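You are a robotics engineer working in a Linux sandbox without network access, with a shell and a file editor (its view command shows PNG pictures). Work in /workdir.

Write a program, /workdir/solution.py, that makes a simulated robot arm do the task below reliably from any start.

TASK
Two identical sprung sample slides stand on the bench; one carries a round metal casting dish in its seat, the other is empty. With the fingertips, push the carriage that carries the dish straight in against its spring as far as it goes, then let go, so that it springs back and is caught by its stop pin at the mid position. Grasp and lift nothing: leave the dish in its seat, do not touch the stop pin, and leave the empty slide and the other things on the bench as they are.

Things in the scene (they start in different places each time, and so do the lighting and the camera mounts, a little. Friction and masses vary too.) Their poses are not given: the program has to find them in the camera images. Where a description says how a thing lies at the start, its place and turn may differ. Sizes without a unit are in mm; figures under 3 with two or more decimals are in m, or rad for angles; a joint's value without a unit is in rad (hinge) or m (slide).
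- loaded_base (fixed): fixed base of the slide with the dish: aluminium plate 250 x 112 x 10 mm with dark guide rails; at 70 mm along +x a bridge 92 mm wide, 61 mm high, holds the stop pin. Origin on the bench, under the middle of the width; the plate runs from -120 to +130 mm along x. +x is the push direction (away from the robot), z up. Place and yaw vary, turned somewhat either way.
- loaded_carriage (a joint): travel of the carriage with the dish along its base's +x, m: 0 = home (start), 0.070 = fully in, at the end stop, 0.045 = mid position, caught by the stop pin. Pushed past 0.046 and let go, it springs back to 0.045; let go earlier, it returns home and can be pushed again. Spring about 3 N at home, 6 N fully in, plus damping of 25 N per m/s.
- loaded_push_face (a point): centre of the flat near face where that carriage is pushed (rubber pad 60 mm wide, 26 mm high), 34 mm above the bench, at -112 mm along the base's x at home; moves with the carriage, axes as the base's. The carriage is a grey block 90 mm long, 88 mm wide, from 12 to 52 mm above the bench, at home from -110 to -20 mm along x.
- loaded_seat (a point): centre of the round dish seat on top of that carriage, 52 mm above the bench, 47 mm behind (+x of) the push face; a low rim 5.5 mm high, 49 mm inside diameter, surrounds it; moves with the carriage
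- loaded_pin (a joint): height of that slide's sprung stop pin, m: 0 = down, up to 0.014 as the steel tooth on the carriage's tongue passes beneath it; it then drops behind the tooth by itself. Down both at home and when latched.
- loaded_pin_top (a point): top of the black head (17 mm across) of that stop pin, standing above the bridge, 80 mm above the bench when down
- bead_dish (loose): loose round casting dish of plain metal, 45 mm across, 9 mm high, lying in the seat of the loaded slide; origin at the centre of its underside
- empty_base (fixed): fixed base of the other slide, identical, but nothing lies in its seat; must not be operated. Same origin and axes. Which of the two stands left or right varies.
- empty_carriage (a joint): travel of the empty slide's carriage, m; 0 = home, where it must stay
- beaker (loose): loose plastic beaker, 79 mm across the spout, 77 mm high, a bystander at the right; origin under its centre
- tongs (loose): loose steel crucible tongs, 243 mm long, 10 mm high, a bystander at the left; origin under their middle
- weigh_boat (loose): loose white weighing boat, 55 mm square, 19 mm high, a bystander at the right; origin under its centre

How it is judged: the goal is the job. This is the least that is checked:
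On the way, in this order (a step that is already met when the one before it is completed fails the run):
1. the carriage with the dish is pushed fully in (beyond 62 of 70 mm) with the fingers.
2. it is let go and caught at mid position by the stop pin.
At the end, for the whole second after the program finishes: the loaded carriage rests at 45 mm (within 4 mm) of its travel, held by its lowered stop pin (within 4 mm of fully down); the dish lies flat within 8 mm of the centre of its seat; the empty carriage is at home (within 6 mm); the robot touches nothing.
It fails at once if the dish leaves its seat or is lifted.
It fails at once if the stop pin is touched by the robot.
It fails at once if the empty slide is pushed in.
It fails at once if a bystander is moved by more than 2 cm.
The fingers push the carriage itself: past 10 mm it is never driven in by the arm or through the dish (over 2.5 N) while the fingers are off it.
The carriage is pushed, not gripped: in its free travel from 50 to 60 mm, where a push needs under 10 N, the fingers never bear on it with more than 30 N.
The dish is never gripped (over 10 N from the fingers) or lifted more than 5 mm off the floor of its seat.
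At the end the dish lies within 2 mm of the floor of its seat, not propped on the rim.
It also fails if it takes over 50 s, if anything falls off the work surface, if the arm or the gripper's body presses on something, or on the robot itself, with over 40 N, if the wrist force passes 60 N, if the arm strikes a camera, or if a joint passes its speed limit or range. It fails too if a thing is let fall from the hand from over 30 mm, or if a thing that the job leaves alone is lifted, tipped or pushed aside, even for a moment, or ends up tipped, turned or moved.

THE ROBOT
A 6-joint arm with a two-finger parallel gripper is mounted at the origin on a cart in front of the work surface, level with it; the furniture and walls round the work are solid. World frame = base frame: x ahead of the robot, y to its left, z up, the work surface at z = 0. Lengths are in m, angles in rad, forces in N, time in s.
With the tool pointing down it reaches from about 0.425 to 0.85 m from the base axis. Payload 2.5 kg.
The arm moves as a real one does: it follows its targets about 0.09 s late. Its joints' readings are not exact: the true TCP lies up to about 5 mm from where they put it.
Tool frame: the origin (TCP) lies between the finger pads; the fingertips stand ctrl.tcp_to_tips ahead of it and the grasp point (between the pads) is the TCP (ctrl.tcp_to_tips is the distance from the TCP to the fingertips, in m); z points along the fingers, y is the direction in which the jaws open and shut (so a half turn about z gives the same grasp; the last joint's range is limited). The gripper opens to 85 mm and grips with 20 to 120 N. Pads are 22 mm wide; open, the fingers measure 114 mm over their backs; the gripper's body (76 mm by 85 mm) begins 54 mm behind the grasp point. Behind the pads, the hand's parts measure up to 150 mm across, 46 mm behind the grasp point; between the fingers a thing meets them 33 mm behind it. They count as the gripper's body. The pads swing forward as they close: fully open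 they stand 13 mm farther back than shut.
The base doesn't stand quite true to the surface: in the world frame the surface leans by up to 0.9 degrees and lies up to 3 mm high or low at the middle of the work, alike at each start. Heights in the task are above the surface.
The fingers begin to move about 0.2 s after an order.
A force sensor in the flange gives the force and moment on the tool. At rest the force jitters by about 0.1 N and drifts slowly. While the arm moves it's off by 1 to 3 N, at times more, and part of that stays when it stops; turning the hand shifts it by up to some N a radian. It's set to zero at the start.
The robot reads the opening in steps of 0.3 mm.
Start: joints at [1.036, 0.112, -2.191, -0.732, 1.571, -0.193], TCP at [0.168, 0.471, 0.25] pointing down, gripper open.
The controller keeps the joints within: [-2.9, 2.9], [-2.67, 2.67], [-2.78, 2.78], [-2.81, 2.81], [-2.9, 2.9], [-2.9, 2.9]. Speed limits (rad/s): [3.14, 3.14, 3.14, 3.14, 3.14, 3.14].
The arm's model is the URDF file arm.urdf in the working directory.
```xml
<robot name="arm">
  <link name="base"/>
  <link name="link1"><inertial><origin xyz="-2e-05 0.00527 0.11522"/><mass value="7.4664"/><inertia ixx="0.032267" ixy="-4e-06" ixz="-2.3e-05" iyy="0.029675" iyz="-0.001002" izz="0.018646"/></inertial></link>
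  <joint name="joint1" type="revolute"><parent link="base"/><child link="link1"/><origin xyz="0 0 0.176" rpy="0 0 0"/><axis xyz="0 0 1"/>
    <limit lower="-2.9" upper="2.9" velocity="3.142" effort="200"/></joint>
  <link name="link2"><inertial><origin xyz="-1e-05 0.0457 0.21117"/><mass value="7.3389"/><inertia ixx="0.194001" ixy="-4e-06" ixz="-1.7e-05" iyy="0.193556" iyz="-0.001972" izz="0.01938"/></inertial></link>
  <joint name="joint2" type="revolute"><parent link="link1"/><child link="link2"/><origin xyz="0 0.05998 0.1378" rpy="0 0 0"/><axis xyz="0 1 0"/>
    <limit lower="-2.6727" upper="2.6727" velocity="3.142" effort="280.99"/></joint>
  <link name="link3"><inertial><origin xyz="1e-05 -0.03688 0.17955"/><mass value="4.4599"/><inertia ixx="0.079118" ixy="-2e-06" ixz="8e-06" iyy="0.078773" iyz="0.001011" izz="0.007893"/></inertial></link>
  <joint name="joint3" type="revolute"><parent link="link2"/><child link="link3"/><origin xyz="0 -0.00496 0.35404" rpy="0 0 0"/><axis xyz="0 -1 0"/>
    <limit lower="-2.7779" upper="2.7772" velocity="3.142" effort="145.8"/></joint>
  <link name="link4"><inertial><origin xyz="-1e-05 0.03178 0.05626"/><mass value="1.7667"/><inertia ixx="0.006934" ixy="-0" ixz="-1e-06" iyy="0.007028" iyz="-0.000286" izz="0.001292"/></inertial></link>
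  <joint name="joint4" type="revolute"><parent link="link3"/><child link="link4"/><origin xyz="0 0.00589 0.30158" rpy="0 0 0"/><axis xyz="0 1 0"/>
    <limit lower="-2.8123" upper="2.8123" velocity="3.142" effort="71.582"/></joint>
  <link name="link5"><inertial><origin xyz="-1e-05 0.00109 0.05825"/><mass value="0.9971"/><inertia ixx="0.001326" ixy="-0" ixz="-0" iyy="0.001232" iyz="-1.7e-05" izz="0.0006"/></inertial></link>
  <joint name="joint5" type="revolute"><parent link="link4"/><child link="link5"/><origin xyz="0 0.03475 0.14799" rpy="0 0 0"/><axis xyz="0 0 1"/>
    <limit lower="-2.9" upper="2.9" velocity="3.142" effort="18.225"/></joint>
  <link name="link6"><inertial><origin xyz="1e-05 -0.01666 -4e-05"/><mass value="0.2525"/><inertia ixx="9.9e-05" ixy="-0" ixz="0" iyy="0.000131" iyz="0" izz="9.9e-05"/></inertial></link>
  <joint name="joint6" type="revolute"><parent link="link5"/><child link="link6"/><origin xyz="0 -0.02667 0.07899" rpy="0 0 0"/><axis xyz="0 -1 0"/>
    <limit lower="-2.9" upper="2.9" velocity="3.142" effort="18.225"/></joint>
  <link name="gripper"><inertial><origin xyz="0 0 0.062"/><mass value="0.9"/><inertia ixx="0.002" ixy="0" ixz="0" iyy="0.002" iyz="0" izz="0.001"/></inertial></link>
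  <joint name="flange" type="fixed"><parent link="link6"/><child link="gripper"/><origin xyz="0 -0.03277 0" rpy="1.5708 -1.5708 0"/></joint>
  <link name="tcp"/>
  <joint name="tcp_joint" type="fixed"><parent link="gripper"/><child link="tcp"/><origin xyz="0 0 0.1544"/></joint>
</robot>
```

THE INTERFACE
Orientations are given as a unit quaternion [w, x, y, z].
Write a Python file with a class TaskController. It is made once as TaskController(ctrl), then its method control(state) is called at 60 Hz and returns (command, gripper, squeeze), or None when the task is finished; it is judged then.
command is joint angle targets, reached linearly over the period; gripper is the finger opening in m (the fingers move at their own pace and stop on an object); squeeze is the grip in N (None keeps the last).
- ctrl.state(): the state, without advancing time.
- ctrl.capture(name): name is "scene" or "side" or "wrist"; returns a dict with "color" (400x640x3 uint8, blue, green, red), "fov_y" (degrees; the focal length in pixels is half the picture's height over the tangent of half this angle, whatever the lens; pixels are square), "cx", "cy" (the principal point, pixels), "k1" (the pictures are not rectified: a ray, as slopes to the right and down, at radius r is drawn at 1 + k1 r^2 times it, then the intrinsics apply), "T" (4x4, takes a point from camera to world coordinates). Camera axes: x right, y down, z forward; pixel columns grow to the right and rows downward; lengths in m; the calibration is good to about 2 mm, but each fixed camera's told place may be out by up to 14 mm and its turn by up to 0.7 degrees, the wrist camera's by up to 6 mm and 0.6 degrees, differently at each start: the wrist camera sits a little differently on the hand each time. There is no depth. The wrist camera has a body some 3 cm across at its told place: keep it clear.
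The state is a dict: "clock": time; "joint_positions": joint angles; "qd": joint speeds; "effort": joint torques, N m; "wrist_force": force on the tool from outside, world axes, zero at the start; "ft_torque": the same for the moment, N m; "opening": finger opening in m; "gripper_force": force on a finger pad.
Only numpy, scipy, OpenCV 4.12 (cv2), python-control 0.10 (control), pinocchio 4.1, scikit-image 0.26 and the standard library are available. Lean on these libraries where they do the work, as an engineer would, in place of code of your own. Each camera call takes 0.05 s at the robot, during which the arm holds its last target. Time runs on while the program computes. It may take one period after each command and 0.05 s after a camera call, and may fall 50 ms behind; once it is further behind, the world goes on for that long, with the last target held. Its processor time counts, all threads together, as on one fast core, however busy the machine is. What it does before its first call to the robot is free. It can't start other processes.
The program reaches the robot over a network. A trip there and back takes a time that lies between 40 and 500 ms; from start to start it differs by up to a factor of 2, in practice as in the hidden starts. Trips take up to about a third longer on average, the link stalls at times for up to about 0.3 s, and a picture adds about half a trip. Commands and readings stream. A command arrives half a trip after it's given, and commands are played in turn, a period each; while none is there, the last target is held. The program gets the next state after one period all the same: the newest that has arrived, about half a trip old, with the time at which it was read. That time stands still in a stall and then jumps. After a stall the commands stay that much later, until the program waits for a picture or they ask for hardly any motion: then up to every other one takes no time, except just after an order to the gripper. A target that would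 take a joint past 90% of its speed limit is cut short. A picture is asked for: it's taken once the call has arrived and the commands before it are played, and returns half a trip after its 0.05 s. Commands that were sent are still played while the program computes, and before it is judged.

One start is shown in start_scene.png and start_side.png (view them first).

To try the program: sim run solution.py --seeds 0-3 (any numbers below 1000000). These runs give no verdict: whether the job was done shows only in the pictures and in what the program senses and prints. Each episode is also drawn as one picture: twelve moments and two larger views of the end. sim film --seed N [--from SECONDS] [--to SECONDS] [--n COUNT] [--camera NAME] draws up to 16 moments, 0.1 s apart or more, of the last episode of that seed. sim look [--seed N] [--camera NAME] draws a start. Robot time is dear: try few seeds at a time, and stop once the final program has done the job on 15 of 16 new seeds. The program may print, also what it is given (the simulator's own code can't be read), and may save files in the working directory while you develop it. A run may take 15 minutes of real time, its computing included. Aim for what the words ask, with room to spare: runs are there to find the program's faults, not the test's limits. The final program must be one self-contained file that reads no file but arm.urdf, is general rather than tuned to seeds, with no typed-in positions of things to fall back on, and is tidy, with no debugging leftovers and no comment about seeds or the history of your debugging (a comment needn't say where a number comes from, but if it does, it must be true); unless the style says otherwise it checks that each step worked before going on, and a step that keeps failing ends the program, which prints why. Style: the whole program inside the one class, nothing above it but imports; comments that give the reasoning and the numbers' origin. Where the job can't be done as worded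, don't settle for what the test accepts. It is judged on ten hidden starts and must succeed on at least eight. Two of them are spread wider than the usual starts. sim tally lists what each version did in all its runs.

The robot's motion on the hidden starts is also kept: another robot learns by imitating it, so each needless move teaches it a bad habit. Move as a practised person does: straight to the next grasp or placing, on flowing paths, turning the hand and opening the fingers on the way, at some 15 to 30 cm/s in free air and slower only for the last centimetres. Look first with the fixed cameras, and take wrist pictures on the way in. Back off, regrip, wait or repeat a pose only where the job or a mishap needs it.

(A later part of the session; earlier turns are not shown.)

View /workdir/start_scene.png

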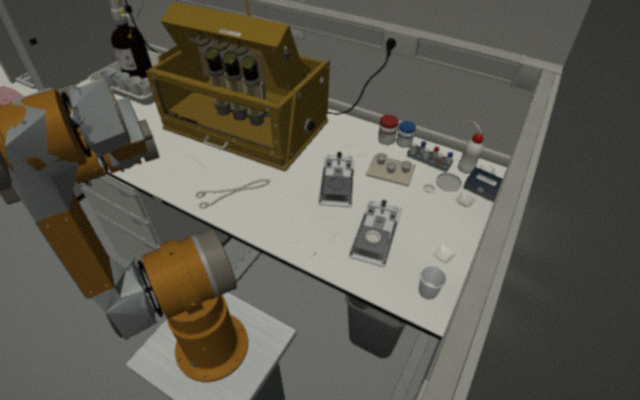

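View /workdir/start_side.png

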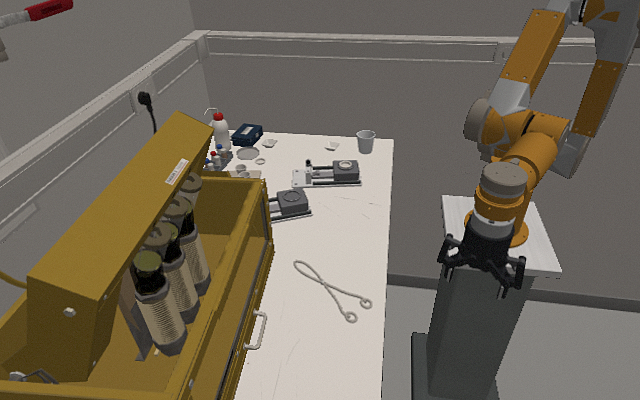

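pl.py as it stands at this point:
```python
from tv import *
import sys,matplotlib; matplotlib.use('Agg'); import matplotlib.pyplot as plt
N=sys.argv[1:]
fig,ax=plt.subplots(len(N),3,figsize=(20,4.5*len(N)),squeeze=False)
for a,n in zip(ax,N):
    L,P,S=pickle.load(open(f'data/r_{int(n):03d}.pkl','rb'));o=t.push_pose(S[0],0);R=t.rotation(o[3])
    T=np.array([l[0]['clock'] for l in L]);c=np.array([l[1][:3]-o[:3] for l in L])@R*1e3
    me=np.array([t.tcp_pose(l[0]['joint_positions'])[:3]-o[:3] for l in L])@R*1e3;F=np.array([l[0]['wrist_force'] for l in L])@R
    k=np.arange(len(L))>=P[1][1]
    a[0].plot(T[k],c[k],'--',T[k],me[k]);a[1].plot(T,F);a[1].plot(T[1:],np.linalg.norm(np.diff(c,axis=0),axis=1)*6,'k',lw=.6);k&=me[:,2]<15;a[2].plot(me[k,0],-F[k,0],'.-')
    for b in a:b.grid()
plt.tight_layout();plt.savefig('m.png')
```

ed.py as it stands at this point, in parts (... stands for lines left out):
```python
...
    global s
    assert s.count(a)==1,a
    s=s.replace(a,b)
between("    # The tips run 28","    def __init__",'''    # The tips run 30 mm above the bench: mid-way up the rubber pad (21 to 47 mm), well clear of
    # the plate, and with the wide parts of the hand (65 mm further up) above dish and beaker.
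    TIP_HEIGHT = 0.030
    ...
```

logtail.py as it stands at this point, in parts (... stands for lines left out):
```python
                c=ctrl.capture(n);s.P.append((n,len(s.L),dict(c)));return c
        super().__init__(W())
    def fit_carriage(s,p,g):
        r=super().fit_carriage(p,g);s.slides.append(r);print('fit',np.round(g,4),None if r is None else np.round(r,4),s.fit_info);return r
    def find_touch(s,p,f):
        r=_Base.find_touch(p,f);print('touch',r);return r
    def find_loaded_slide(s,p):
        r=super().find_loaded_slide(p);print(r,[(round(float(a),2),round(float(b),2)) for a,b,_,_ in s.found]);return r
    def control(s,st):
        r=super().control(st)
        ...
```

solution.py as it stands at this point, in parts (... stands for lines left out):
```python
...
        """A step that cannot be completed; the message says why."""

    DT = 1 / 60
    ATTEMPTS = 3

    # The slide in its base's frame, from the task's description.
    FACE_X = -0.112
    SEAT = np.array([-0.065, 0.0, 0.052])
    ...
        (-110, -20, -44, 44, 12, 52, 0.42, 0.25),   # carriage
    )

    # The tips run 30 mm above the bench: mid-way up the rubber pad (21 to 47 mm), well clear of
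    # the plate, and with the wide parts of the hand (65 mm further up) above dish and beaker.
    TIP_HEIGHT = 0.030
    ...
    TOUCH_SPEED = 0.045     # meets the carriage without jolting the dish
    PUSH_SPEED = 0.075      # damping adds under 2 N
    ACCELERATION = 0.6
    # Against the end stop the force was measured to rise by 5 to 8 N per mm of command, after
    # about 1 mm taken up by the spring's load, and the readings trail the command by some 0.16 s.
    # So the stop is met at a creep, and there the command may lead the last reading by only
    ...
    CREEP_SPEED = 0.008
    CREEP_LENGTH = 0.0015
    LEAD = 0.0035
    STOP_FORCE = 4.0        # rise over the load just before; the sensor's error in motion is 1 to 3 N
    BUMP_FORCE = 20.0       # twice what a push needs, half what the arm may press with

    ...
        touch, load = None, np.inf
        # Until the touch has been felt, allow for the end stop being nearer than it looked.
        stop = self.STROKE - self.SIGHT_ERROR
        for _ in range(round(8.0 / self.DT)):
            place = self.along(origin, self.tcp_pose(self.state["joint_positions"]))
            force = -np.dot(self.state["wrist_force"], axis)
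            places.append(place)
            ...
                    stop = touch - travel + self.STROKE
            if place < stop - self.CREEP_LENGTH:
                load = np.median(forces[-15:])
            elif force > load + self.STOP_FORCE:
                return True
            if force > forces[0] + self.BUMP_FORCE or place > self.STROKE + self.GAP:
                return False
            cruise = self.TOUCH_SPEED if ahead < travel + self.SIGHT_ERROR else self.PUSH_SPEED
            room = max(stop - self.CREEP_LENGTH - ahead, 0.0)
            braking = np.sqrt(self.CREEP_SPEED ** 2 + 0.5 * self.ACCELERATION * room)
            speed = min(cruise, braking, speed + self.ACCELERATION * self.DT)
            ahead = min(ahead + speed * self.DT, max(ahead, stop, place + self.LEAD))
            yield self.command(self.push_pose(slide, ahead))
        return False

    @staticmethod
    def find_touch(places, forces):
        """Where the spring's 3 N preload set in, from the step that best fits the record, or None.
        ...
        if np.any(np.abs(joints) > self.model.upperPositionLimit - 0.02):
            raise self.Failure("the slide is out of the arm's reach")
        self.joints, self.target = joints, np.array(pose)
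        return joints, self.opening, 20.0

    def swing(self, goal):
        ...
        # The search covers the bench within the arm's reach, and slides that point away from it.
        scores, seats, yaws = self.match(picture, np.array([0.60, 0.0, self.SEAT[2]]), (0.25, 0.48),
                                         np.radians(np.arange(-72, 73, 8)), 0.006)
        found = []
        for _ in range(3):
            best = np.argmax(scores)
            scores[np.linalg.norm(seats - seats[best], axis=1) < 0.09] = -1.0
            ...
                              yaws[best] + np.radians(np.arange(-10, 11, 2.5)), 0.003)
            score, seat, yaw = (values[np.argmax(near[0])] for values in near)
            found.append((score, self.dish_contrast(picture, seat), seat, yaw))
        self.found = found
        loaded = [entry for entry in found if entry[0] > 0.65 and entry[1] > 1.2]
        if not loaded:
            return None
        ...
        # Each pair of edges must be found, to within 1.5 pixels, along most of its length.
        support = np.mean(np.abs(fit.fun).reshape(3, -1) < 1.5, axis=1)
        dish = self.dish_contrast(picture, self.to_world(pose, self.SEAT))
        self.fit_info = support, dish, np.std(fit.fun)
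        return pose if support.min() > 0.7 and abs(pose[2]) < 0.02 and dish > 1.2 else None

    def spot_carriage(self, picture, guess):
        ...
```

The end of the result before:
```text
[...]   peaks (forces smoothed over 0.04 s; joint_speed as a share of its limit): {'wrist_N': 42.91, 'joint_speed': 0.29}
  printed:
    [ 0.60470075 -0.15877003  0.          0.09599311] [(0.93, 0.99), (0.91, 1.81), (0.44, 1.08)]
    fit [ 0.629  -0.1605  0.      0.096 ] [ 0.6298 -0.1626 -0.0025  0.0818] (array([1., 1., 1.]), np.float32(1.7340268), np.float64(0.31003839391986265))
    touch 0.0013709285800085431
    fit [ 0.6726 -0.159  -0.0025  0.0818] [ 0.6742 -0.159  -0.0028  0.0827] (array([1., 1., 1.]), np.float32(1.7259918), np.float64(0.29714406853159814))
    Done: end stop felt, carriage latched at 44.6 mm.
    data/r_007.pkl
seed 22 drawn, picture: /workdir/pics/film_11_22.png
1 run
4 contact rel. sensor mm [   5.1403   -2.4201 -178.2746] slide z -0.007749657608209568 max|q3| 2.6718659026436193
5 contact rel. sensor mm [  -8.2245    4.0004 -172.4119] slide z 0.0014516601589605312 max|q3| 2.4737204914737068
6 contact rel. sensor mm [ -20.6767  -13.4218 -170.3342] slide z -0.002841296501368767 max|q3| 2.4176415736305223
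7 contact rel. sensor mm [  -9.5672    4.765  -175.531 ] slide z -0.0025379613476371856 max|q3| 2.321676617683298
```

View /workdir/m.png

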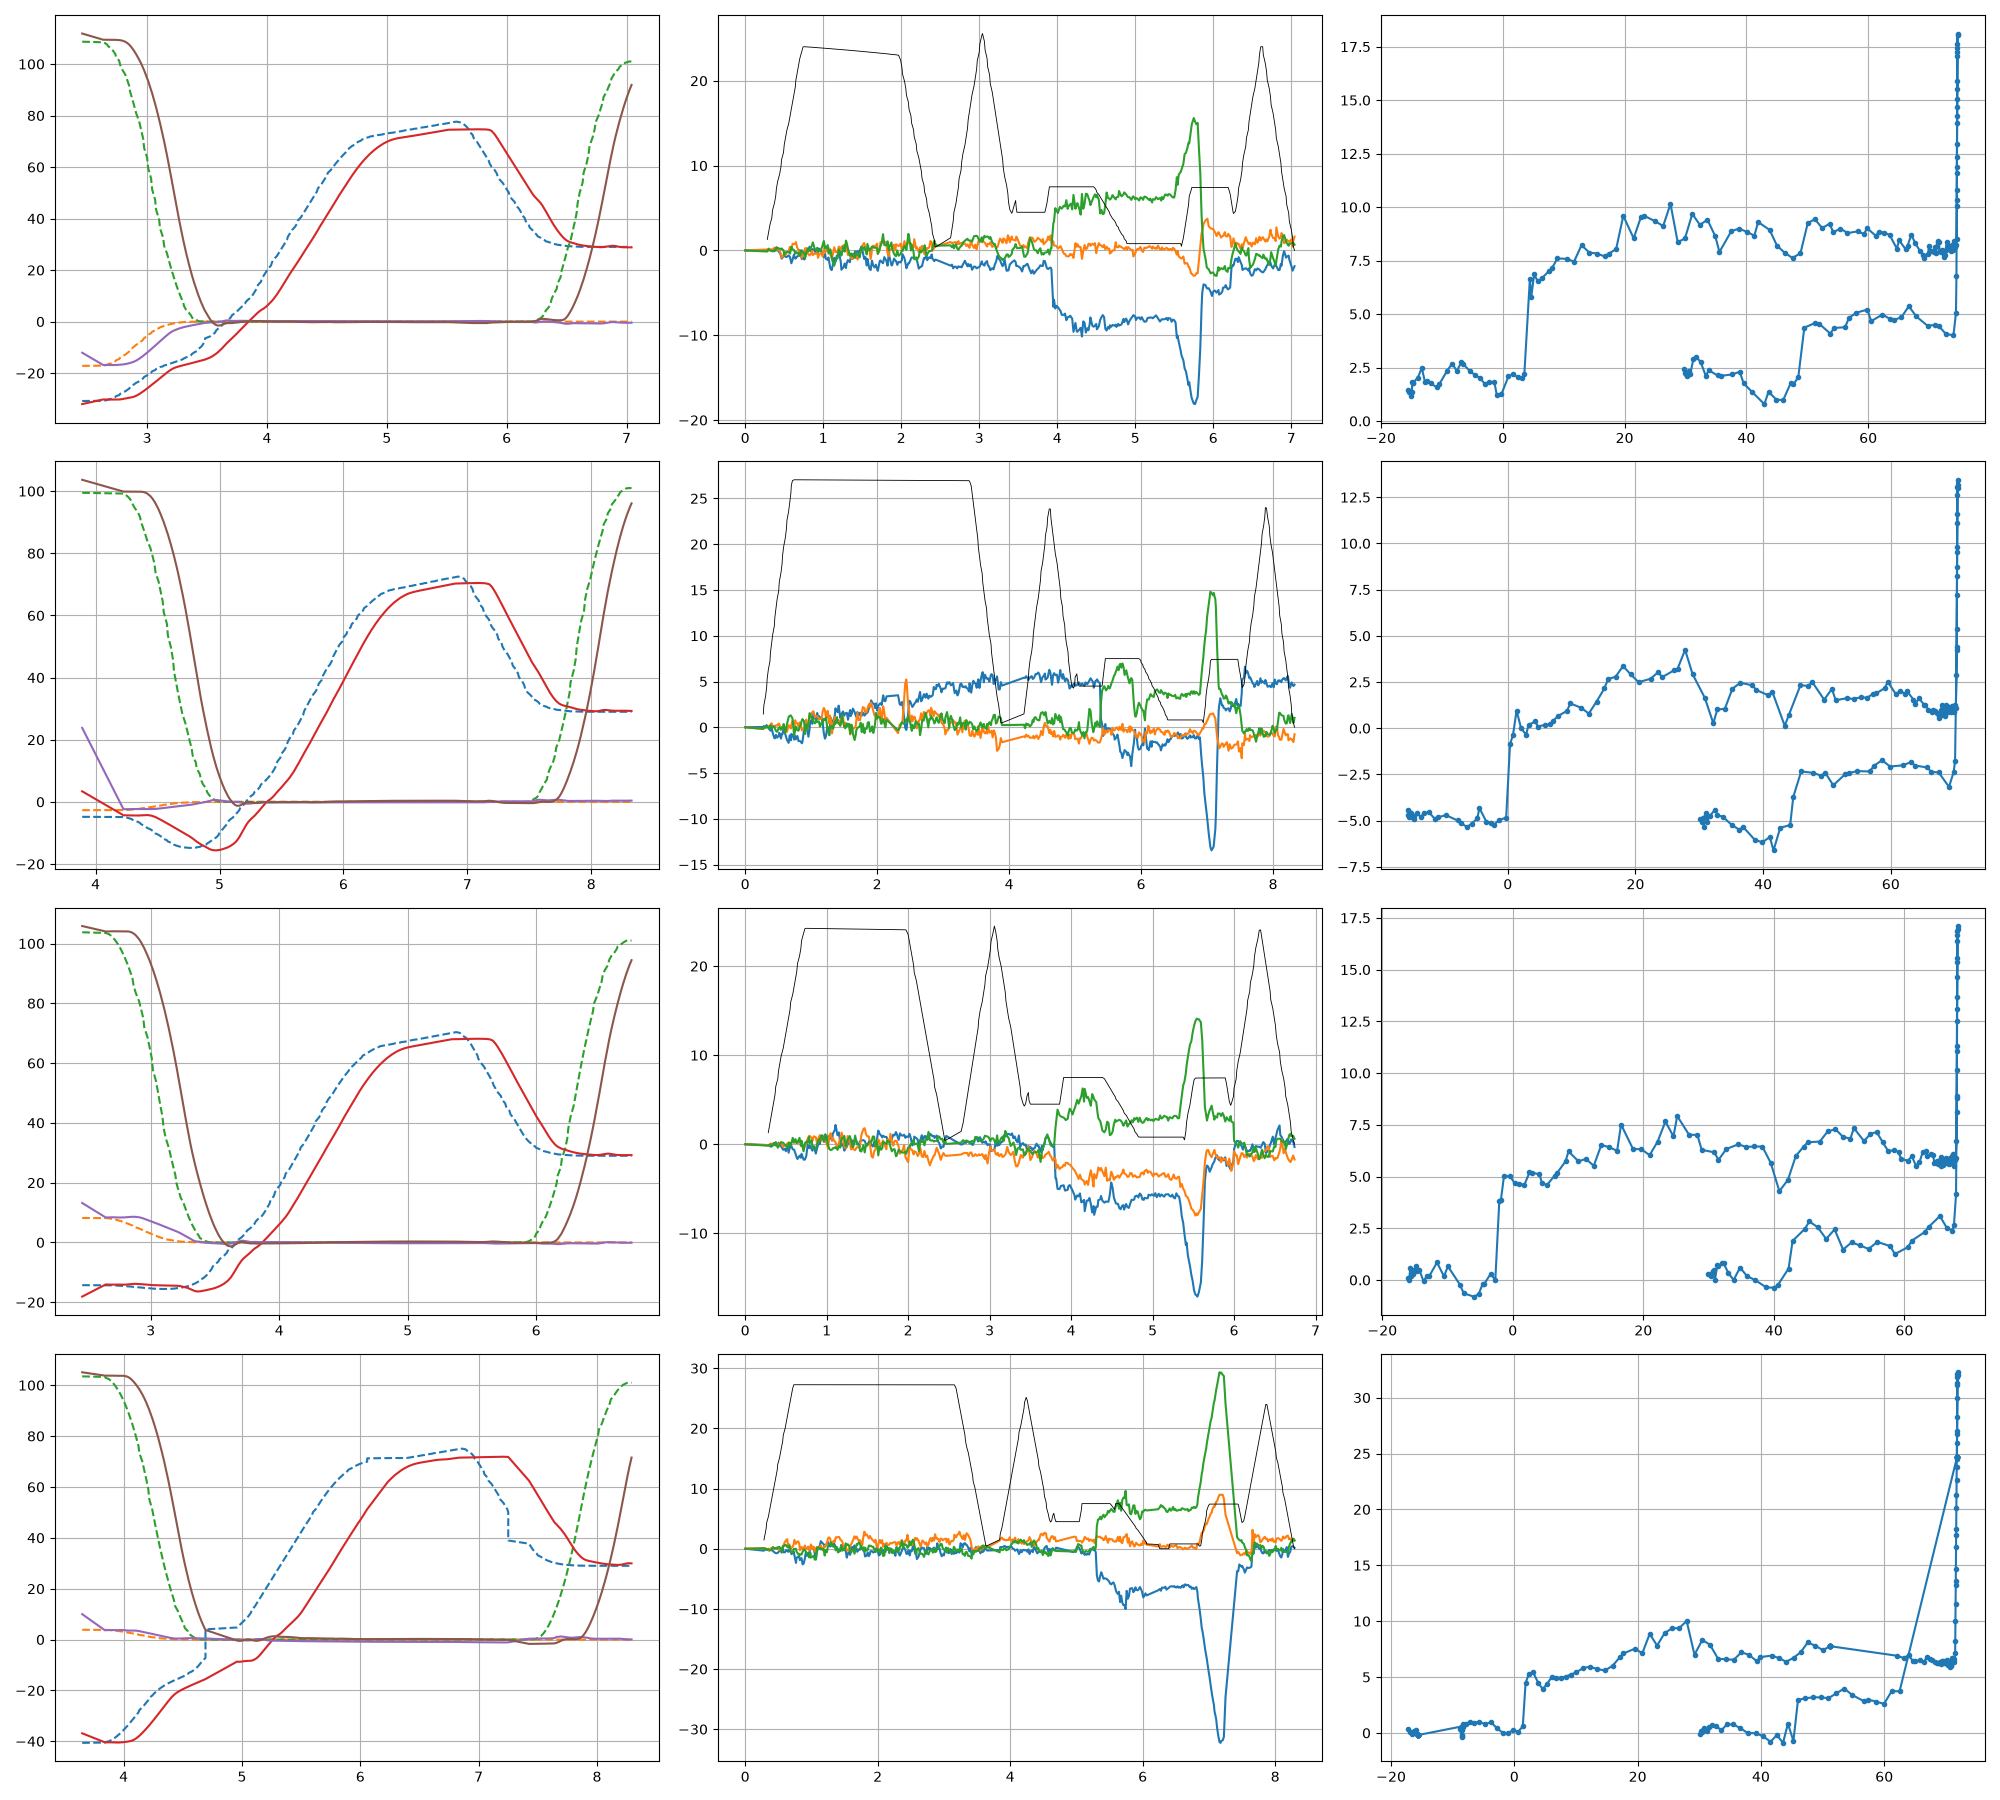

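```bash
cd /workdir; cat > ed3.py <<'E'
exec(open('ed.py').read().split('between("    # The tips')[0])
between("    # Against the end stop","    STOP_FORCE",'''    # Against the end stop the force was measured to rise by 5 to 10 N per mm of command, and the
    # readings trail the command by 0.16 s, or 0.4 s after a stall of the link. So the stop is met
    # at a creep, and once the command leads the last reading by 2 mm there it only inches on.
    CREEP_SPEED = 0.008
    CREEP_LENGTH = 0.001
    LEAD = 0.002
    INCH_SPEED = 0.001
''')
between("            cruise = self.TOUCH","            yield self.command(self.push_pose",'''            cruise = self.TOUCH_SPEED if ahead < travel + self.SIGHT_ERROR else self.PUSH_SPEED
            # Braking is at a quarter of the usual rate, so the lagging arm settles into the creep.
            room = max(stop - self.CREEP_LENGTH - ahead, 0.0)
            braking = np.sqrt(self.CREEP_SPEED ** 2 + 2 * (self.ACCELERATION / 4) * room)
            speed = min(cruise, braking, speed + self.ACCELERATION * self.DT)
            if ahead > max(stop, place + self.LEAD):
                speed = self.INCH_SPEED
            ahead += speed * self.DT
''')
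rep("        for _ in range(round(8.0 / self.DT)):\n","        for _ in range(round(self.PUSH_TIMEOUT / self.DT)):\n")
rep("    ATTEMPTS = 3\n","    ATTEMPTS = 3\n    PUSH_TIMEOUT = 8.0      # about four times what a push takes\n")
rep("        self.found = found\n","")
rep("        self.fit_info = support, dish, np.std(fit.fun)\n","")
rep("entry[0] > 0.65 and entry[1] > 1.2]","entry[0] > self.MIN_MATCH and entry[1] > self.MIN_DISH]")
rep("        return pose if support.min() > 0.7 and abs(pose[2]) < 0.02 and dish > 1.2 else None","        on_bench = abs(pose[2]) < 0.025\n        return pose if support.min() > 0.7 and on_bench and dish > self.MIN_DISH else None")
rep("    # The tips run 30","""    # In the scene camera slides correlate with their drawing at about 0.9, other things at 0.5.
    MIN_MATCH = 0.65
    # The dish is 1.6 times as bright as the carriage or more; an empty seat is no brighter.
    MIN_DISH = 1.25

    # The tips run 30""")
rep("        found = []\n","        # The three best places: two slides, and a spare in case something else outscores one.\n        found = []\n")
rep("        return joints, self.opening, 20.0","        return joints, self.opening, 20.0  # the lightest grip: the fingers only shut on each other")
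open('solution.py','w').write(s)
t=open('logtail.py').read()
t=t.replace(",s.fit_info)",")").replace(",[(round(float(a),2),round(float(b),2)) for a,b,_,_ in s.found]","")
open('logtail.py','w').write(t)
E
python3 ed3.py; cat solution.py logtail.py > dev.py; for s in 22 11; do sim run dev.py --seeds $s; done; python3 pl.py 8 9; cat solution.py
```

View /workdir/m.png

```text
seed 22: ran (9.88 s, 0.14 s of it while the program computed)
  peaks (forces smoothed over 0.04 s; joint_speed as a share of its limit): {'wrist_N': 25.16, 'joint_speed': 0.29}
  printed:
    [ 0.60470075 -0.15877003  0.          0.09599311]
    fit [ 0.629  -0.1605  0.      0.096 ] [ 0.6298 -0.1626 -0.0025  0.0818]
    touch 0.0013709285800085431
    fit [ 0.6726 -0.159  -0.0025  0.0818] [ 0.6743 -0.159  -0.0027  0.0825]
    Done: end stop felt, carriage latched at 44.6 mm.
    data/r_008.pkl
seed 22 drawn, picture: /workdir/pics/film_12_22.png
1 run
seed 11: ran (8.56 s, 0.15 s of it while the program computed)
  peaks (forces smoothed over 0.04 s; joint_speed as a share of its limit): {'wrist_N': 15.71, 'joint_speed': 0.45}
  printed:
    [ 0.48717073  0.08499714  0.         -0.46251225]
    fit [ 0.5068  0.0931  0.     -0.4625] [ 0.5074  0.0917 -0.0077 -0.4767]
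    touch 0.003541987600280046
    fit [ 0.5456  0.072  -0.0077 -0.4767] [ 0.5469  0.0716 -0.0061 -0.4759]
    Done: end stop felt, carriage latched at 44.4 mm.
    data/r_009.pkl
seed 11 drawn, picture: /workdir/pics/film_13_11.png
1 run
import cv2
import numpy as np
import pinocchio as pin
from scipy.interpolate import BPoly
from scipy.ndimage import gaussian_filter1d, map_coordinates
from scipy.optimize import least_squares


class TaskController:
    """Push the slide that carries the dish to its end stop and let it latch at mid travel.

    A fixed camera picks the slide. One wrist picture on the way in places it well enough to
    touch. The shut fingers, pointing down, push until the wrist feels the end stop, and then
    withdraw. A wrist picture from the end of the withdrawal shows whether the pin has caught.

    A pose, of a slide or of the TCP, is (x, y, z, yaw). The tool always points down with its
    x axis, the camera's side, along that yaw. Units are m, rad, s and N.
    """

    class Failure(Exception):
        """A step that cannot be completed; the message says why."""

    DT = 1 / 60
    ATTEMPTS = 3
    PUSH_TIMEOUT = 8.0      # about four times what a push takes

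    # The slide in its base's frame, from the task's description.
    FACE_X = -0.112
    SEAT = np.array([-0.065, 0.0, 0.052])
    STROKE = 0.070
    LATCH = 0.045

    # The slide as boxes, in painting order: x, y and z ranges in mm, then the brightness of top
    # and sides as a share of the bench's. The brightnesses, and the sizes of rails, tongue and
    # bridge posts, are estimates from pictures; the other sizes are from the description.
    BOXES = (
        (-120, 130, -56, 56, 0, 10, 0.75, 0.45),    # plate
        (-117, 56, 46, 56, 10, 20, 0.35, 0.20),     # rails
        (-117, 56, -56, -46, 10, 20, 0.35, 0.20),
        (60, 80, 26, 46, 10, 51, 0.75, 0.40),       # bridge
        (60, 80, -46, -26, 10, 51, 0.75, 0.40),
        (60, 80, -46, 46, 51, 61, 0.75, 0.40),
        (63, 77, -7, 7, 61, 80, 0.15, 0.10),        # pin head, as a square within its circle
        (-20, 55, -16, 16, 20, 30, 0.62, 0.40),     # tongue
        (-112, -110, -30, 30, 21, 47, 0.10, 0.10),  # rubber pad
        (-110, -20, -44, 44, 12, 52, 0.42, 0.25),   # carriage
    )

    # In the scene camera slides correlate with their drawing at about 0.9, other things at 0.5.
    MIN_MATCH = 0.65
    # The dish is 1.6 times as bright as the carriage or more; an empty seat is no brighter.
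    MIN_DISH = 1.25

    # The tips run 30 mm above the bench: mid-way up the rubber pad (21 to 47 mm), well clear of
    # the plate, and with the wide parts of the hand (65 mm further up) above dish and beaker.
    TIP_HEIGHT = 0.030
    PAD_HALF_WIDTH = 0.011
    # The wrist camera's worst error: 6 mm in its place, and 0.6 degrees over 0.22 m.
    SIGHT_ERROR = 0.008
    # Gap left between the fingers and the push face on the way down and up.
    GAP = 2 * SIGHT_ERROR
    # From this TCP height the wrist camera sees the whole carriage beyond the fingers, and the
    # tips are well above the pins (80 mm) and the beaker (77 mm).
    LOOK_HEIGHT = 0.15
    # No looking from nearer the base than this: the elbow is then 0.1 rad from its limit.
    LOOK_RADIUS = 0.39

    FREE_SPEED = 0.28
    TOUCH_SPEED = 0.045     # meets the carriage without jolting the dish
    PUSH_SPEED = 0.075      # damping adds under 2 N
    ACCELERATION = 0.6
    # Against the end stop the force was measured to rise by 5 to 10 N per mm of command, and the
    # readings trail the command by 0.16 s, or 0.4 s after a stall of the link. So the stop is met
    # at a creep, and once the command leads the last reading by 2 mm there it only inches on.
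    CREEP_SPEED = 0.008
    CREEP_LENGTH = 0.001
    LEAD = 0.002
    INCH_SPEED = 0.001
    STOP_FORCE = 4.0        # rise over the load just before; the sensor's error in motion is 1 to 3 N
    BUMP_FORCE = 20.0       # twice what a push needs, half what the arm may press with

    def __init__(self, ctrl):
        cv2.setNumThreads(1)
        self.ctrl = ctrl
        self.model = pin.buildModelFromUrdf("arm.urdf")
        self.data = self.model.createData()
        self.tcp = self.model.getFrameId("tcp")
        self.state = ctrl.state()
        self.joints = np.array(self.state["joint_positions"], float)
        self.target = self.tcp_pose(self.joints)
        self.opening = self.state["opening"]
        self.steps = self.job()

    def control(self, state):
        self.state = state
        try:
            return next(self.steps, None)
        except self.Failure as reason:
            print(f"Stopped: {reason}.")
            return None

    # ---------------------------------------------------------------- the job

    def job(self):
        slide = yield from self.go_to_loaded_slide()
        travel = 0.0
        for _ in range(self.ATTEMPTS):
            at_stop = yield from self.push(slide, travel)
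            # After a push that went wrong the carriage may come all the way home.
            expected = self.LATCH if at_stop else 0.0
            yield from self.withdraw(slide, expected)
            seen = yield from self.look(self.shifted(slide, expected))
            if seen is None:
                raise self.Failure("the carriage with its dish cannot be seen after the push")
            travel = self.along(slide, seen)
            if at_stop and abs(travel - self.LATCH) < 0.004:
                print(f"Done: end stop felt, carriage latched at {1000 * travel:.1f} mm.")
                return
            print(f"Push failed: end stop {'' if at_stop else 'not '}felt, "
                  f"carriage at {1000 * travel:.1f} mm.")
            slide = self.shifted(seen, -travel)
        raise self.Failure(f"no full push and latch in {self.ATTEMPTS} tries")

    def go_to_loaded_slide(self):
        """Bring the hand over the slide with the dish, shutting it on the way; return that slide's pose."""
        for camera in ("scene", "side", "scene"):
            guess = self.find_loaded_slide(self.ctrl.capture(camera))
            if guess is None:
                continue
            self.opening = 0.0
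            yield from self.swing(self.look_pose(guess, 0.0))
            slide = yield from self.look(guess)
            if slide is not None:
                return slide
        raise self.Failure("no slide with a dish in its seat was found")

    def look(self, guess):
        """Find the loaded carriage with the wrist camera, or return None.

        Like `guess`, the answer is the pose the base would have if that carriage were at home.
        """
        for attempt in range(self.ATTEMPTS):
            if attempt:
                # The carriage was perhaps partly hidden: centre on it and get a wider view.
                yield from self.swing(self.shifted(self.look_pose(guess, 0.0), 0.0, 0.03 * attempt))
            picture = self.ctrl.capture("wrist")
            guess = self.spot_carriage(picture, guess)
            pose = self.fit_carriage(picture, guess)
            if pose is not None:
                return pose
        return None

    def push(self, slide, travel):
        """Come down behind the carriage, now at `travel`, and push. True if the end stop is felt."""
        ahead, speed = travel - self.GAP / 2, self.TOUCH_SPEED
        yield from self.follow(self.swoop(self.target, slide, travel), end_speed=speed)
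        origin, axis = self.push_pose(slide, 0.0), self.rotation(slide[3])[:, 0]
        places, forces = [], []
        touch, load = None, np.inf
        # Until the touch has been felt, allow for the end stop being nearer than it looked.
        stop = self.STROKE - self.SIGHT_ERROR
        for _ in range(round(self.PUSH_TIMEOUT / self.DT)):
            place = self.along(origin, self.tcp_pose(self.state["joint_positions"]))
            force = -np.dot(self.state["wrist_force"], axis)
            places.append(place)
            forces.append(force)
            if touch is None and place > travel + self.GAP:
                touch = self.find_touch(np.array(places), np.array(forces))
                if touch is not None:
                    stop = touch - travel + self.STROKE
            if place < stop - self.CREEP_LENGTH:
                load = np.median(forces[-15:])
            elif force > load + self.STOP_FORCE:
                return True
            if force > forces[0] + self.BUMP_FORCE or place > self.STROKE + self.GAP:
                return False
            cruise = self.TOUCH_SPEED if ahead < travel + self.SIGHT_ERROR else self.PUSH_SPEED
            # Braking is at a quarter of the usual rate, so the lagging arm settles into the creep.
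            room = max(stop - self.CREEP_LENGTH - ahead, 0.0)
            braking = np.sqrt(self.CREEP_SPEED ** 2 + 2 * (self.ACCELERATION / 4) * room)
            speed = min(cruise, braking, speed + self.ACCELERATION * self.DT)
            if ahead > max(stop, place + self.LEAD):
                speed = self.INCH_SPEED
            ahead += speed * self.DT
            yield self.command(self.push_pose(slide, ahead))
        return False

    @staticmethod
    def find_touch(places, forces):
        """Where the spring's 3 N preload set in, from the step that best fits the record, or None.

        The last place before the step is given, so that a gap in the readings makes the end
        stop expected too early, never too late.
        """
        before = np.arange(1, len(forces))
        after = len(forces) - before
        sums = np.cumsum(forces)[:-1]
        rise = (forces.sum() - sums) / after - sums / before
        best = np.argmax(rise * np.sqrt(before * after))
        return places[best] if rise[best] > 2.0 else None

    def withdraw(self, slide, travel):
        """Back straight off while the spring brings the carriage to `travel`, then up and away.

        The carriage follows the fingers, so it meets its pin gently and the dish stays put.
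        """
        up = self.swoop(self.look_pose(slide, travel), slide, travel)[::-1]
        back = np.linspace(self.target, up[0], 30, endpoint=False)
        limits = np.r_[np.full(len(back), self.PUSH_SPEED), np.full(len(up), self.FREE_SPEED)]
        yield from self.follow(np.vstack([back, up]), limits, guarded=False)

    # ---------------------------------------------------------------- poses

    @staticmethod
    def rotation(yaw):
        return pin.rpy.rpyToMatrix(0.0, 0.0, float(yaw))

    def to_world(self, pose, points):
        return points @ self.rotation(pose[3]).T + pose[:3]

    def shifted(self, pose, ahead, up=0.0):
        return np.r_[self.to_world(pose, np.array([ahead, 0.0, up])), pose[3]]

    def along(self, pose, other):
        """How far `other` lies ahead of `pose`."""
        return (other[:3] - pose[:3]) @ self.rotation(pose[3])[:, 0]

    def push_pose(self, slide, travel):
        """TCP pose with the fingers on the push face at this travel of the carriage."""
        return self.shifted(slide, self.FACE_X - self.PAD_HALF_WIDTH + travel,
                            self.TIP_HEIGHT + self.ctrl.tcp_to_tips)

    def look_pose(self, slide, travel):
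        """TCP pose above the gap behind the push face."""
        pose = self.shifted(slide, self.FACE_X - self.PAD_HALF_WIDTH + travel - self.GAP,
                            self.LOOK_HEIGHT)
        pose[:2] *= max(1.0, self.LOOK_RADIUS / np.hypot(*pose[:2]))
        return pose

    def tcp_pose(self, joints):
        pin.framesForwardKinematics(self.model, self.data, np.asarray(joints, float))
        frame = self.data.oMf[self.tcp]
        return np.r_[frame.translation, np.arctan2(frame.rotation[1, 0], frame.rotation[0, 0])]

    # ---------------------------------------------------------------- motion

    def command(self, pose):
        """One period's command for a TCP pose: Newton steps from the last joint target."""
        turn = pin.rpy.rpyToMatrix(np.pi, 0.0, float(pose[3]))
        joints = self.joints.copy()
        for _ in range(3):
            pin.framesForwardKinematics(self.model, self.data, joints)
            frame = self.data.oMf[self.tcp]
            error = np.r_[pose[:3] - frame.translation, pin.log3(turn @ frame.rotation.T)]
            jacobian = pin.computeFrameJacobian(self.model, self.data, joints, self.tcp,
                                                pin.LOCAL_WORLD_ALIGNED)
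            joints += np.linalg.solve(jacobian, error)
        if np.any(np.abs(joints) > self.model.upperPositionLimit - 0.02):
            raise self.Failure("the slide is out of the arm's reach")
        self.joints, self.target = joints, np.array(pose)
        return joints, self.opening, 20.0  # the lightest grip: the fingers only shut on each other

    def swing(self, goal):
        """Swing round the base to `goal`: a straight line would cut inside the arm's reach."""
        ends = [(np.hypot(p[0], p[1]), np.arctan2(p[1], p[0]), p[2], p[3]) for p in (self.target, goal)]
        radius, bearing, z, yaw = np.linspace(*ends, 200).T
        yield from self.follow(np.c_[radius * np.cos(bearing), radius * np.sin(bearing), z, yaw])

    def swoop(self, top, slide, travel):
        """Bezier path from `top` down into the gap behind the push face, ending level towards it."""
        corner = self.push_pose(slide, travel - self.GAP)
        above = self.shifted(corner, 0.0, 0.6 * (top[2] - corner[2]))
        end = self.push_pose(slide, travel - self.GAP / 2)
        controls = np.array([top, above, corner, corner, end])
        return BPoly(controls[:, None], [0, 1])(np.linspace(0, 1, 100))

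    def follow(self, path, limits=FREE_SPEED, end_speed=0.0, guarded=True):
        """Run along a list of TCP poses from rest, within the limits of speed and acceleration."""
        # A turn of the hand counts as travel at 0.15 m radius, so it too is paced.
        moves = np.diff(path, axis=0) * [1, 1, 1, 0.15]
        steps = np.linalg.norm(moves, axis=1) + 1e-9
        bends = np.linalg.norm(np.diff(moves / steps[:, None], axis=0), axis=1) / steps[1:]
        speed = np.r_[0.0, np.sqrt(self.ACCELERATION / (bends + 1e-6)), end_speed]
        speed = np.minimum(speed, limits)
        # Each point is passed no faster than lets every other point's limit be kept.
        gain = 2 * self.ACCELERATION * np.r_[0.0, np.cumsum(steps)]
        speed = np.sqrt(np.min(speed ** 2 + np.abs(gain[:, None] - gain), axis=1))
        times = np.r_[0.0, np.cumsum(2 * steps / (speed[1:] + speed[:-1]))]
        ticks = np.linspace(0, times[-1], int(times[-1] / self.DT) + 2)[1:]
        # Within a step the acceleration is constant.
        index = np.minimum(np.searchsorted(times, ticks) - 1, len(steps) - 1)
        elapsed = ticks - times[index]
        now = np.interp(ticks, times, speed)
        share = (speed[index] + now) / 2 * elapsed / steps[index]
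        poses = path[index] + share[:, None] * (path[index + 1] - path[index])
        rest = np.array(self.state["wrist_force"])
        for pose in poses:
            if guarded and np.linalg.norm(self.state["wrist_force"] - rest) > self.BUMP_FORCE:
                raise self.Failure("the hand met something on its way")
            yield self.command(pose)

    # ---------------------------------------------------------------- vision

    @staticmethod
    def project(picture, points):
        """Pixel (column, row) of world points."""
        frame = np.asarray(picture["T"])
        local = (points - frame[:3, 3]) @ frame[:3, :3]
        slopes = local[..., :2] / local[..., 2:]
        slopes = slopes * (1 + picture["k1"] * np.sum(slopes ** 2, axis=-1, keepdims=True))
        focal = picture["color"].shape[0] / 2 / np.tan(np.radians(picture["fov_y"]) / 2)
        return focal * slopes + [picture["cx"], picture["cy"]]

    def brightness(self, picture, points):
        """Grey level at which world points appear."""
        if "grey" not in picture:
            picture["grey"] = cv2.cvtColor(picture["color"], cv2.COLOR_BGR2GRAY).astype(np.float32)
        pixels = np.moveaxis(self.project(picture, points), -1, 0)
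        return map_coordinates(picture["grey"], pixels[::-1], order=1, mode="nearest")

    def plan_view(self, picture, centre, half, cell):
        """The picture redrawn from above on the plane of the seats; rows run along x."""
        x, y = np.mgrid[-half[0]:half[0] + 1, -half[1]:half[1] + 1] * cell
        return self.brightness(picture, centre + np.stack([x, y, 0 * x], axis=-1))

    def drawing(self, picture, seat, yaw, half, cell):
        """How a slide with its seat at `seat` would look in a plan view, and the part to compare."""
        eye = np.asarray(picture["T"])[:3, 3]
        pose = np.r_[seat - self.rotation(yaw) @ self.SEAT, yaw]
        image = np.full((2 * half + 1,) * 2, 200, np.uint8)
        for *size, top, side in self.BOXES:
            corners = np.array([(x, y, z) for z in size[4:] for x in size[:2] for y in size[2:4]])
            rays = self.to_world(pose, corners / 1000) - eye
            flat = eye + rays * (seat[2] - eye[2]) / rays[:, 2:] - seat
            cells = np.round(16 * (flat[:, 1::-1] / cell + half)).astype(np.int32)
            for outline, shade in ((cells, side), (cells[4:], top)):
                cv2.fillConvexPoly(image, cv2.convexHull(outline), 200 * shade, shift=4)
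        margin = 2 * round(0.014 / cell) + 1
        mask = cv2.dilate(np.uint8(image < 200), np.ones((margin, margin), np.uint8))
        # The seat is left out, so that a slide matches equally well with or without the dish.
        cv2.circle(mask, (half, half), round(0.028 / cell), 0, -1)
        return cv2.GaussianBlur(np.float32(image), (0, 0), 0.003 / cell), np.float32(mask)

    def match(self, picture, centre, reach, yaws, cell):
        """Correlation with the drawing for seats within `reach` of `centre`, at the best of `yaws`.

        Returns three arrays with an entry for each place tried: score, seat and yaw.
        """
        half = round(0.25 / cell)
        span = np.round(np.array(reach) / cell).astype(int)
        view = self.plan_view(picture, centre, span + half, cell)
        scores = []
        for yaw in yaws:
            image, mask = self.drawing(picture, centre, yaw, half, cell)
            column, row, width, height = cv2.boundingRect(np.uint8(mask))
            part = np.s_[row:row + height, column:column + width]
            window = view[row:row + height + 2 * span[0], column:column + width + 2 * span[1]]
            scores.append(cv2.matchTemplate(window, image[part], cv2.TM_CCOEFF_NORMED, mask=mask[part]))
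        scores = np.nan_to_num(np.array(scores), posinf=0.0, neginf=0.0).reshape(len(yaws), -1)
        x, y = np.mgrid[-span[0]:span[0] + 1, -span[1]:span[1] + 1].reshape(2, -1) * cell
        seats = centre + np.c_[x, y, 0 * x]
        return scores.max(axis=0), seats, np.asarray(yaws)[scores.argmax(axis=0)]

    def dish_contrast(self, picture, seat):
        """Brightness of the seat's middle over that of the carriage round it: about 1 if empty."""
        angles = np.linspace(0, 2 * np.pi, 24, endpoint=False)
        ring = np.c_[np.cos(angles), np.sin(angles), 0 * angles]
        inside = [self.brightness(picture, seat + [0, 0, 0.005] + r * ring) for r in (0.005, 0.011, 0.020)]
        return np.mean(inside) / np.median(self.brightness(picture, seat + 0.036 * ring))

    def find_loaded_slide(self, picture):
        """Rough pose of the slide with the dish in a fixed camera's picture, or None."""
        # The search covers the bench within the arm's reach, and slides that point away from it.
        scores, seats, yaws = self.match(picture, np.array([0.60, 0.0, self.SEAT[2]]), (0.25, 0.48),
                                         np.radians(np.arange(-72, 73, 8)), 0.006)
        # The three best places: two slides, and a spare in case something else outscores one.
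        found = []
        for _ in range(3):
            best = np.argmax(scores)
            scores[np.linalg.norm(seats - seats[best], axis=1) < 0.09] = -1.0
            # Drawn again at its own place, the slide gets its true perspective.
            near = self.match(picture, seats[best], (0.018, 0.018),
                              yaws[best] + np.radians(np.arange(-10, 11, 2.5)), 0.003)
            score, seat, yaw = (values[np.argmax(near[0])] for values in near)
            found.append((score, self.dish_contrast(picture, seat), seat, yaw))
        loaded = [entry for entry in found if entry[0] > self.MIN_MATCH and entry[1] > self.MIN_DISH]
        if not loaded:
            return None
        _, _, seat, yaw = max(loaded, key=lambda entry: entry[1])
        return np.r_[seat - self.rotation(yaw) @ self.SEAT, yaw]

    def fit_carriage(self, picture, pose):
        """`pose` refined on the edges in a wrist picture; None if they, or the dish, are missing."""
        # Edges that are dark inside and bright outside: two ends in mm, and the outward direction.
        edges = [((-100, 56 * side, 20), (0, 56 * side, 20), (0, side, 0)) for side in (-1, 1)]       # rails
        edges += [((-20, 20 * side, 51), (-20, 36 * side, 51), (1, 0, 0)) for side in (-1, 1)]        # carriage
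        edges += [((-112, 2 * side, 47), (-112, 26 * side, 47), (-1, 0, 0)) for side in (-1, 1)]      # pad
        points = np.vstack([np.linspace(a, b, 14) for a, b, _ in edges]) / 1000
        normals = np.repeat([normal for *_, normal in edges], 14, axis=0)
        for reach in (0.010, 0.004):
            offsets = np.linspace(-reach, reach, 81)
            lines = self.to_world(pose, points[:, None] + offsets[:, None] * normals[:, None])
            rise = gaussian_filter1d(self.brightness(picture, lines), 0.0006 / (offsets[1] - offsets[0]),
                                     axis=1, order=1, mode="nearest")
            hits = self.project(picture, lines[np.arange(len(points)), rise.argmax(axis=1)])
            across = self.project(picture, lines[:, -1]) - self.project(picture, lines[:, 0])
            across /= np.linalg.norm(across, axis=1, keepdims=True)

            def misses(trial):
                return np.sum((self.project(picture, self.to_world(trial, points)) - hits) * across, axis=1)

            fit = least_squares(misses, pose, loss="cauchy", x_scale=[1, 1, 3, 15], max_nfev=20)
            pose = fit.x
        # Each pair of edges must be found, to within 1.5 pixels, along most of its length.
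        support = np.mean(np.abs(fit.fun).reshape(3, -1) < 1.5, axis=1)
        dish = self.dish_contrast(picture, self.to_world(pose, self.SEAT))
        on_bench = abs(pose[2]) < 0.025
        return pose if support.min() > 0.7 and on_bench and dish > self.MIN_DISH else None

    def spot_carriage(self, picture, guess):
        """`guess` moved to where the carriage's dark square shows best, within 50 mm."""
        cell, half, span = 0.002, 30, 25
        x, y = np.mgrid[-half - span:half + span + 1, -half - span:half + span + 1] * cell
        grid = self.SEAT + np.stack([x, y, 0 * x], axis=-1)
        view = self.brightness(picture, self.to_world(guess, grid))
        x, y = np.abs(np.mgrid[-half:half + 1, -half:half + 1] * cell)
        # Seen from the looking height, the rails' outer edges lie 49 mm out in the seat's plane.
        image = np.float32((x > 0.045) | (y > 0.049) | (np.hypot(x, y) < 0.023))
        mask = np.float32((x < 0.045) | (y < 0.036))
        scores = cv2.matchTemplate(view, image, cv2.TM_CCOEFF_NORMED, mask=mask)
        best = np.unravel_index(np.argmax(np.nan_to_num(scores, posinf=0.0)), scores.shape)
        return np.r_[self.to_world(guess, np.r_[(np.array(best) - span) * cell, 0.0]), guess[3]]
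```

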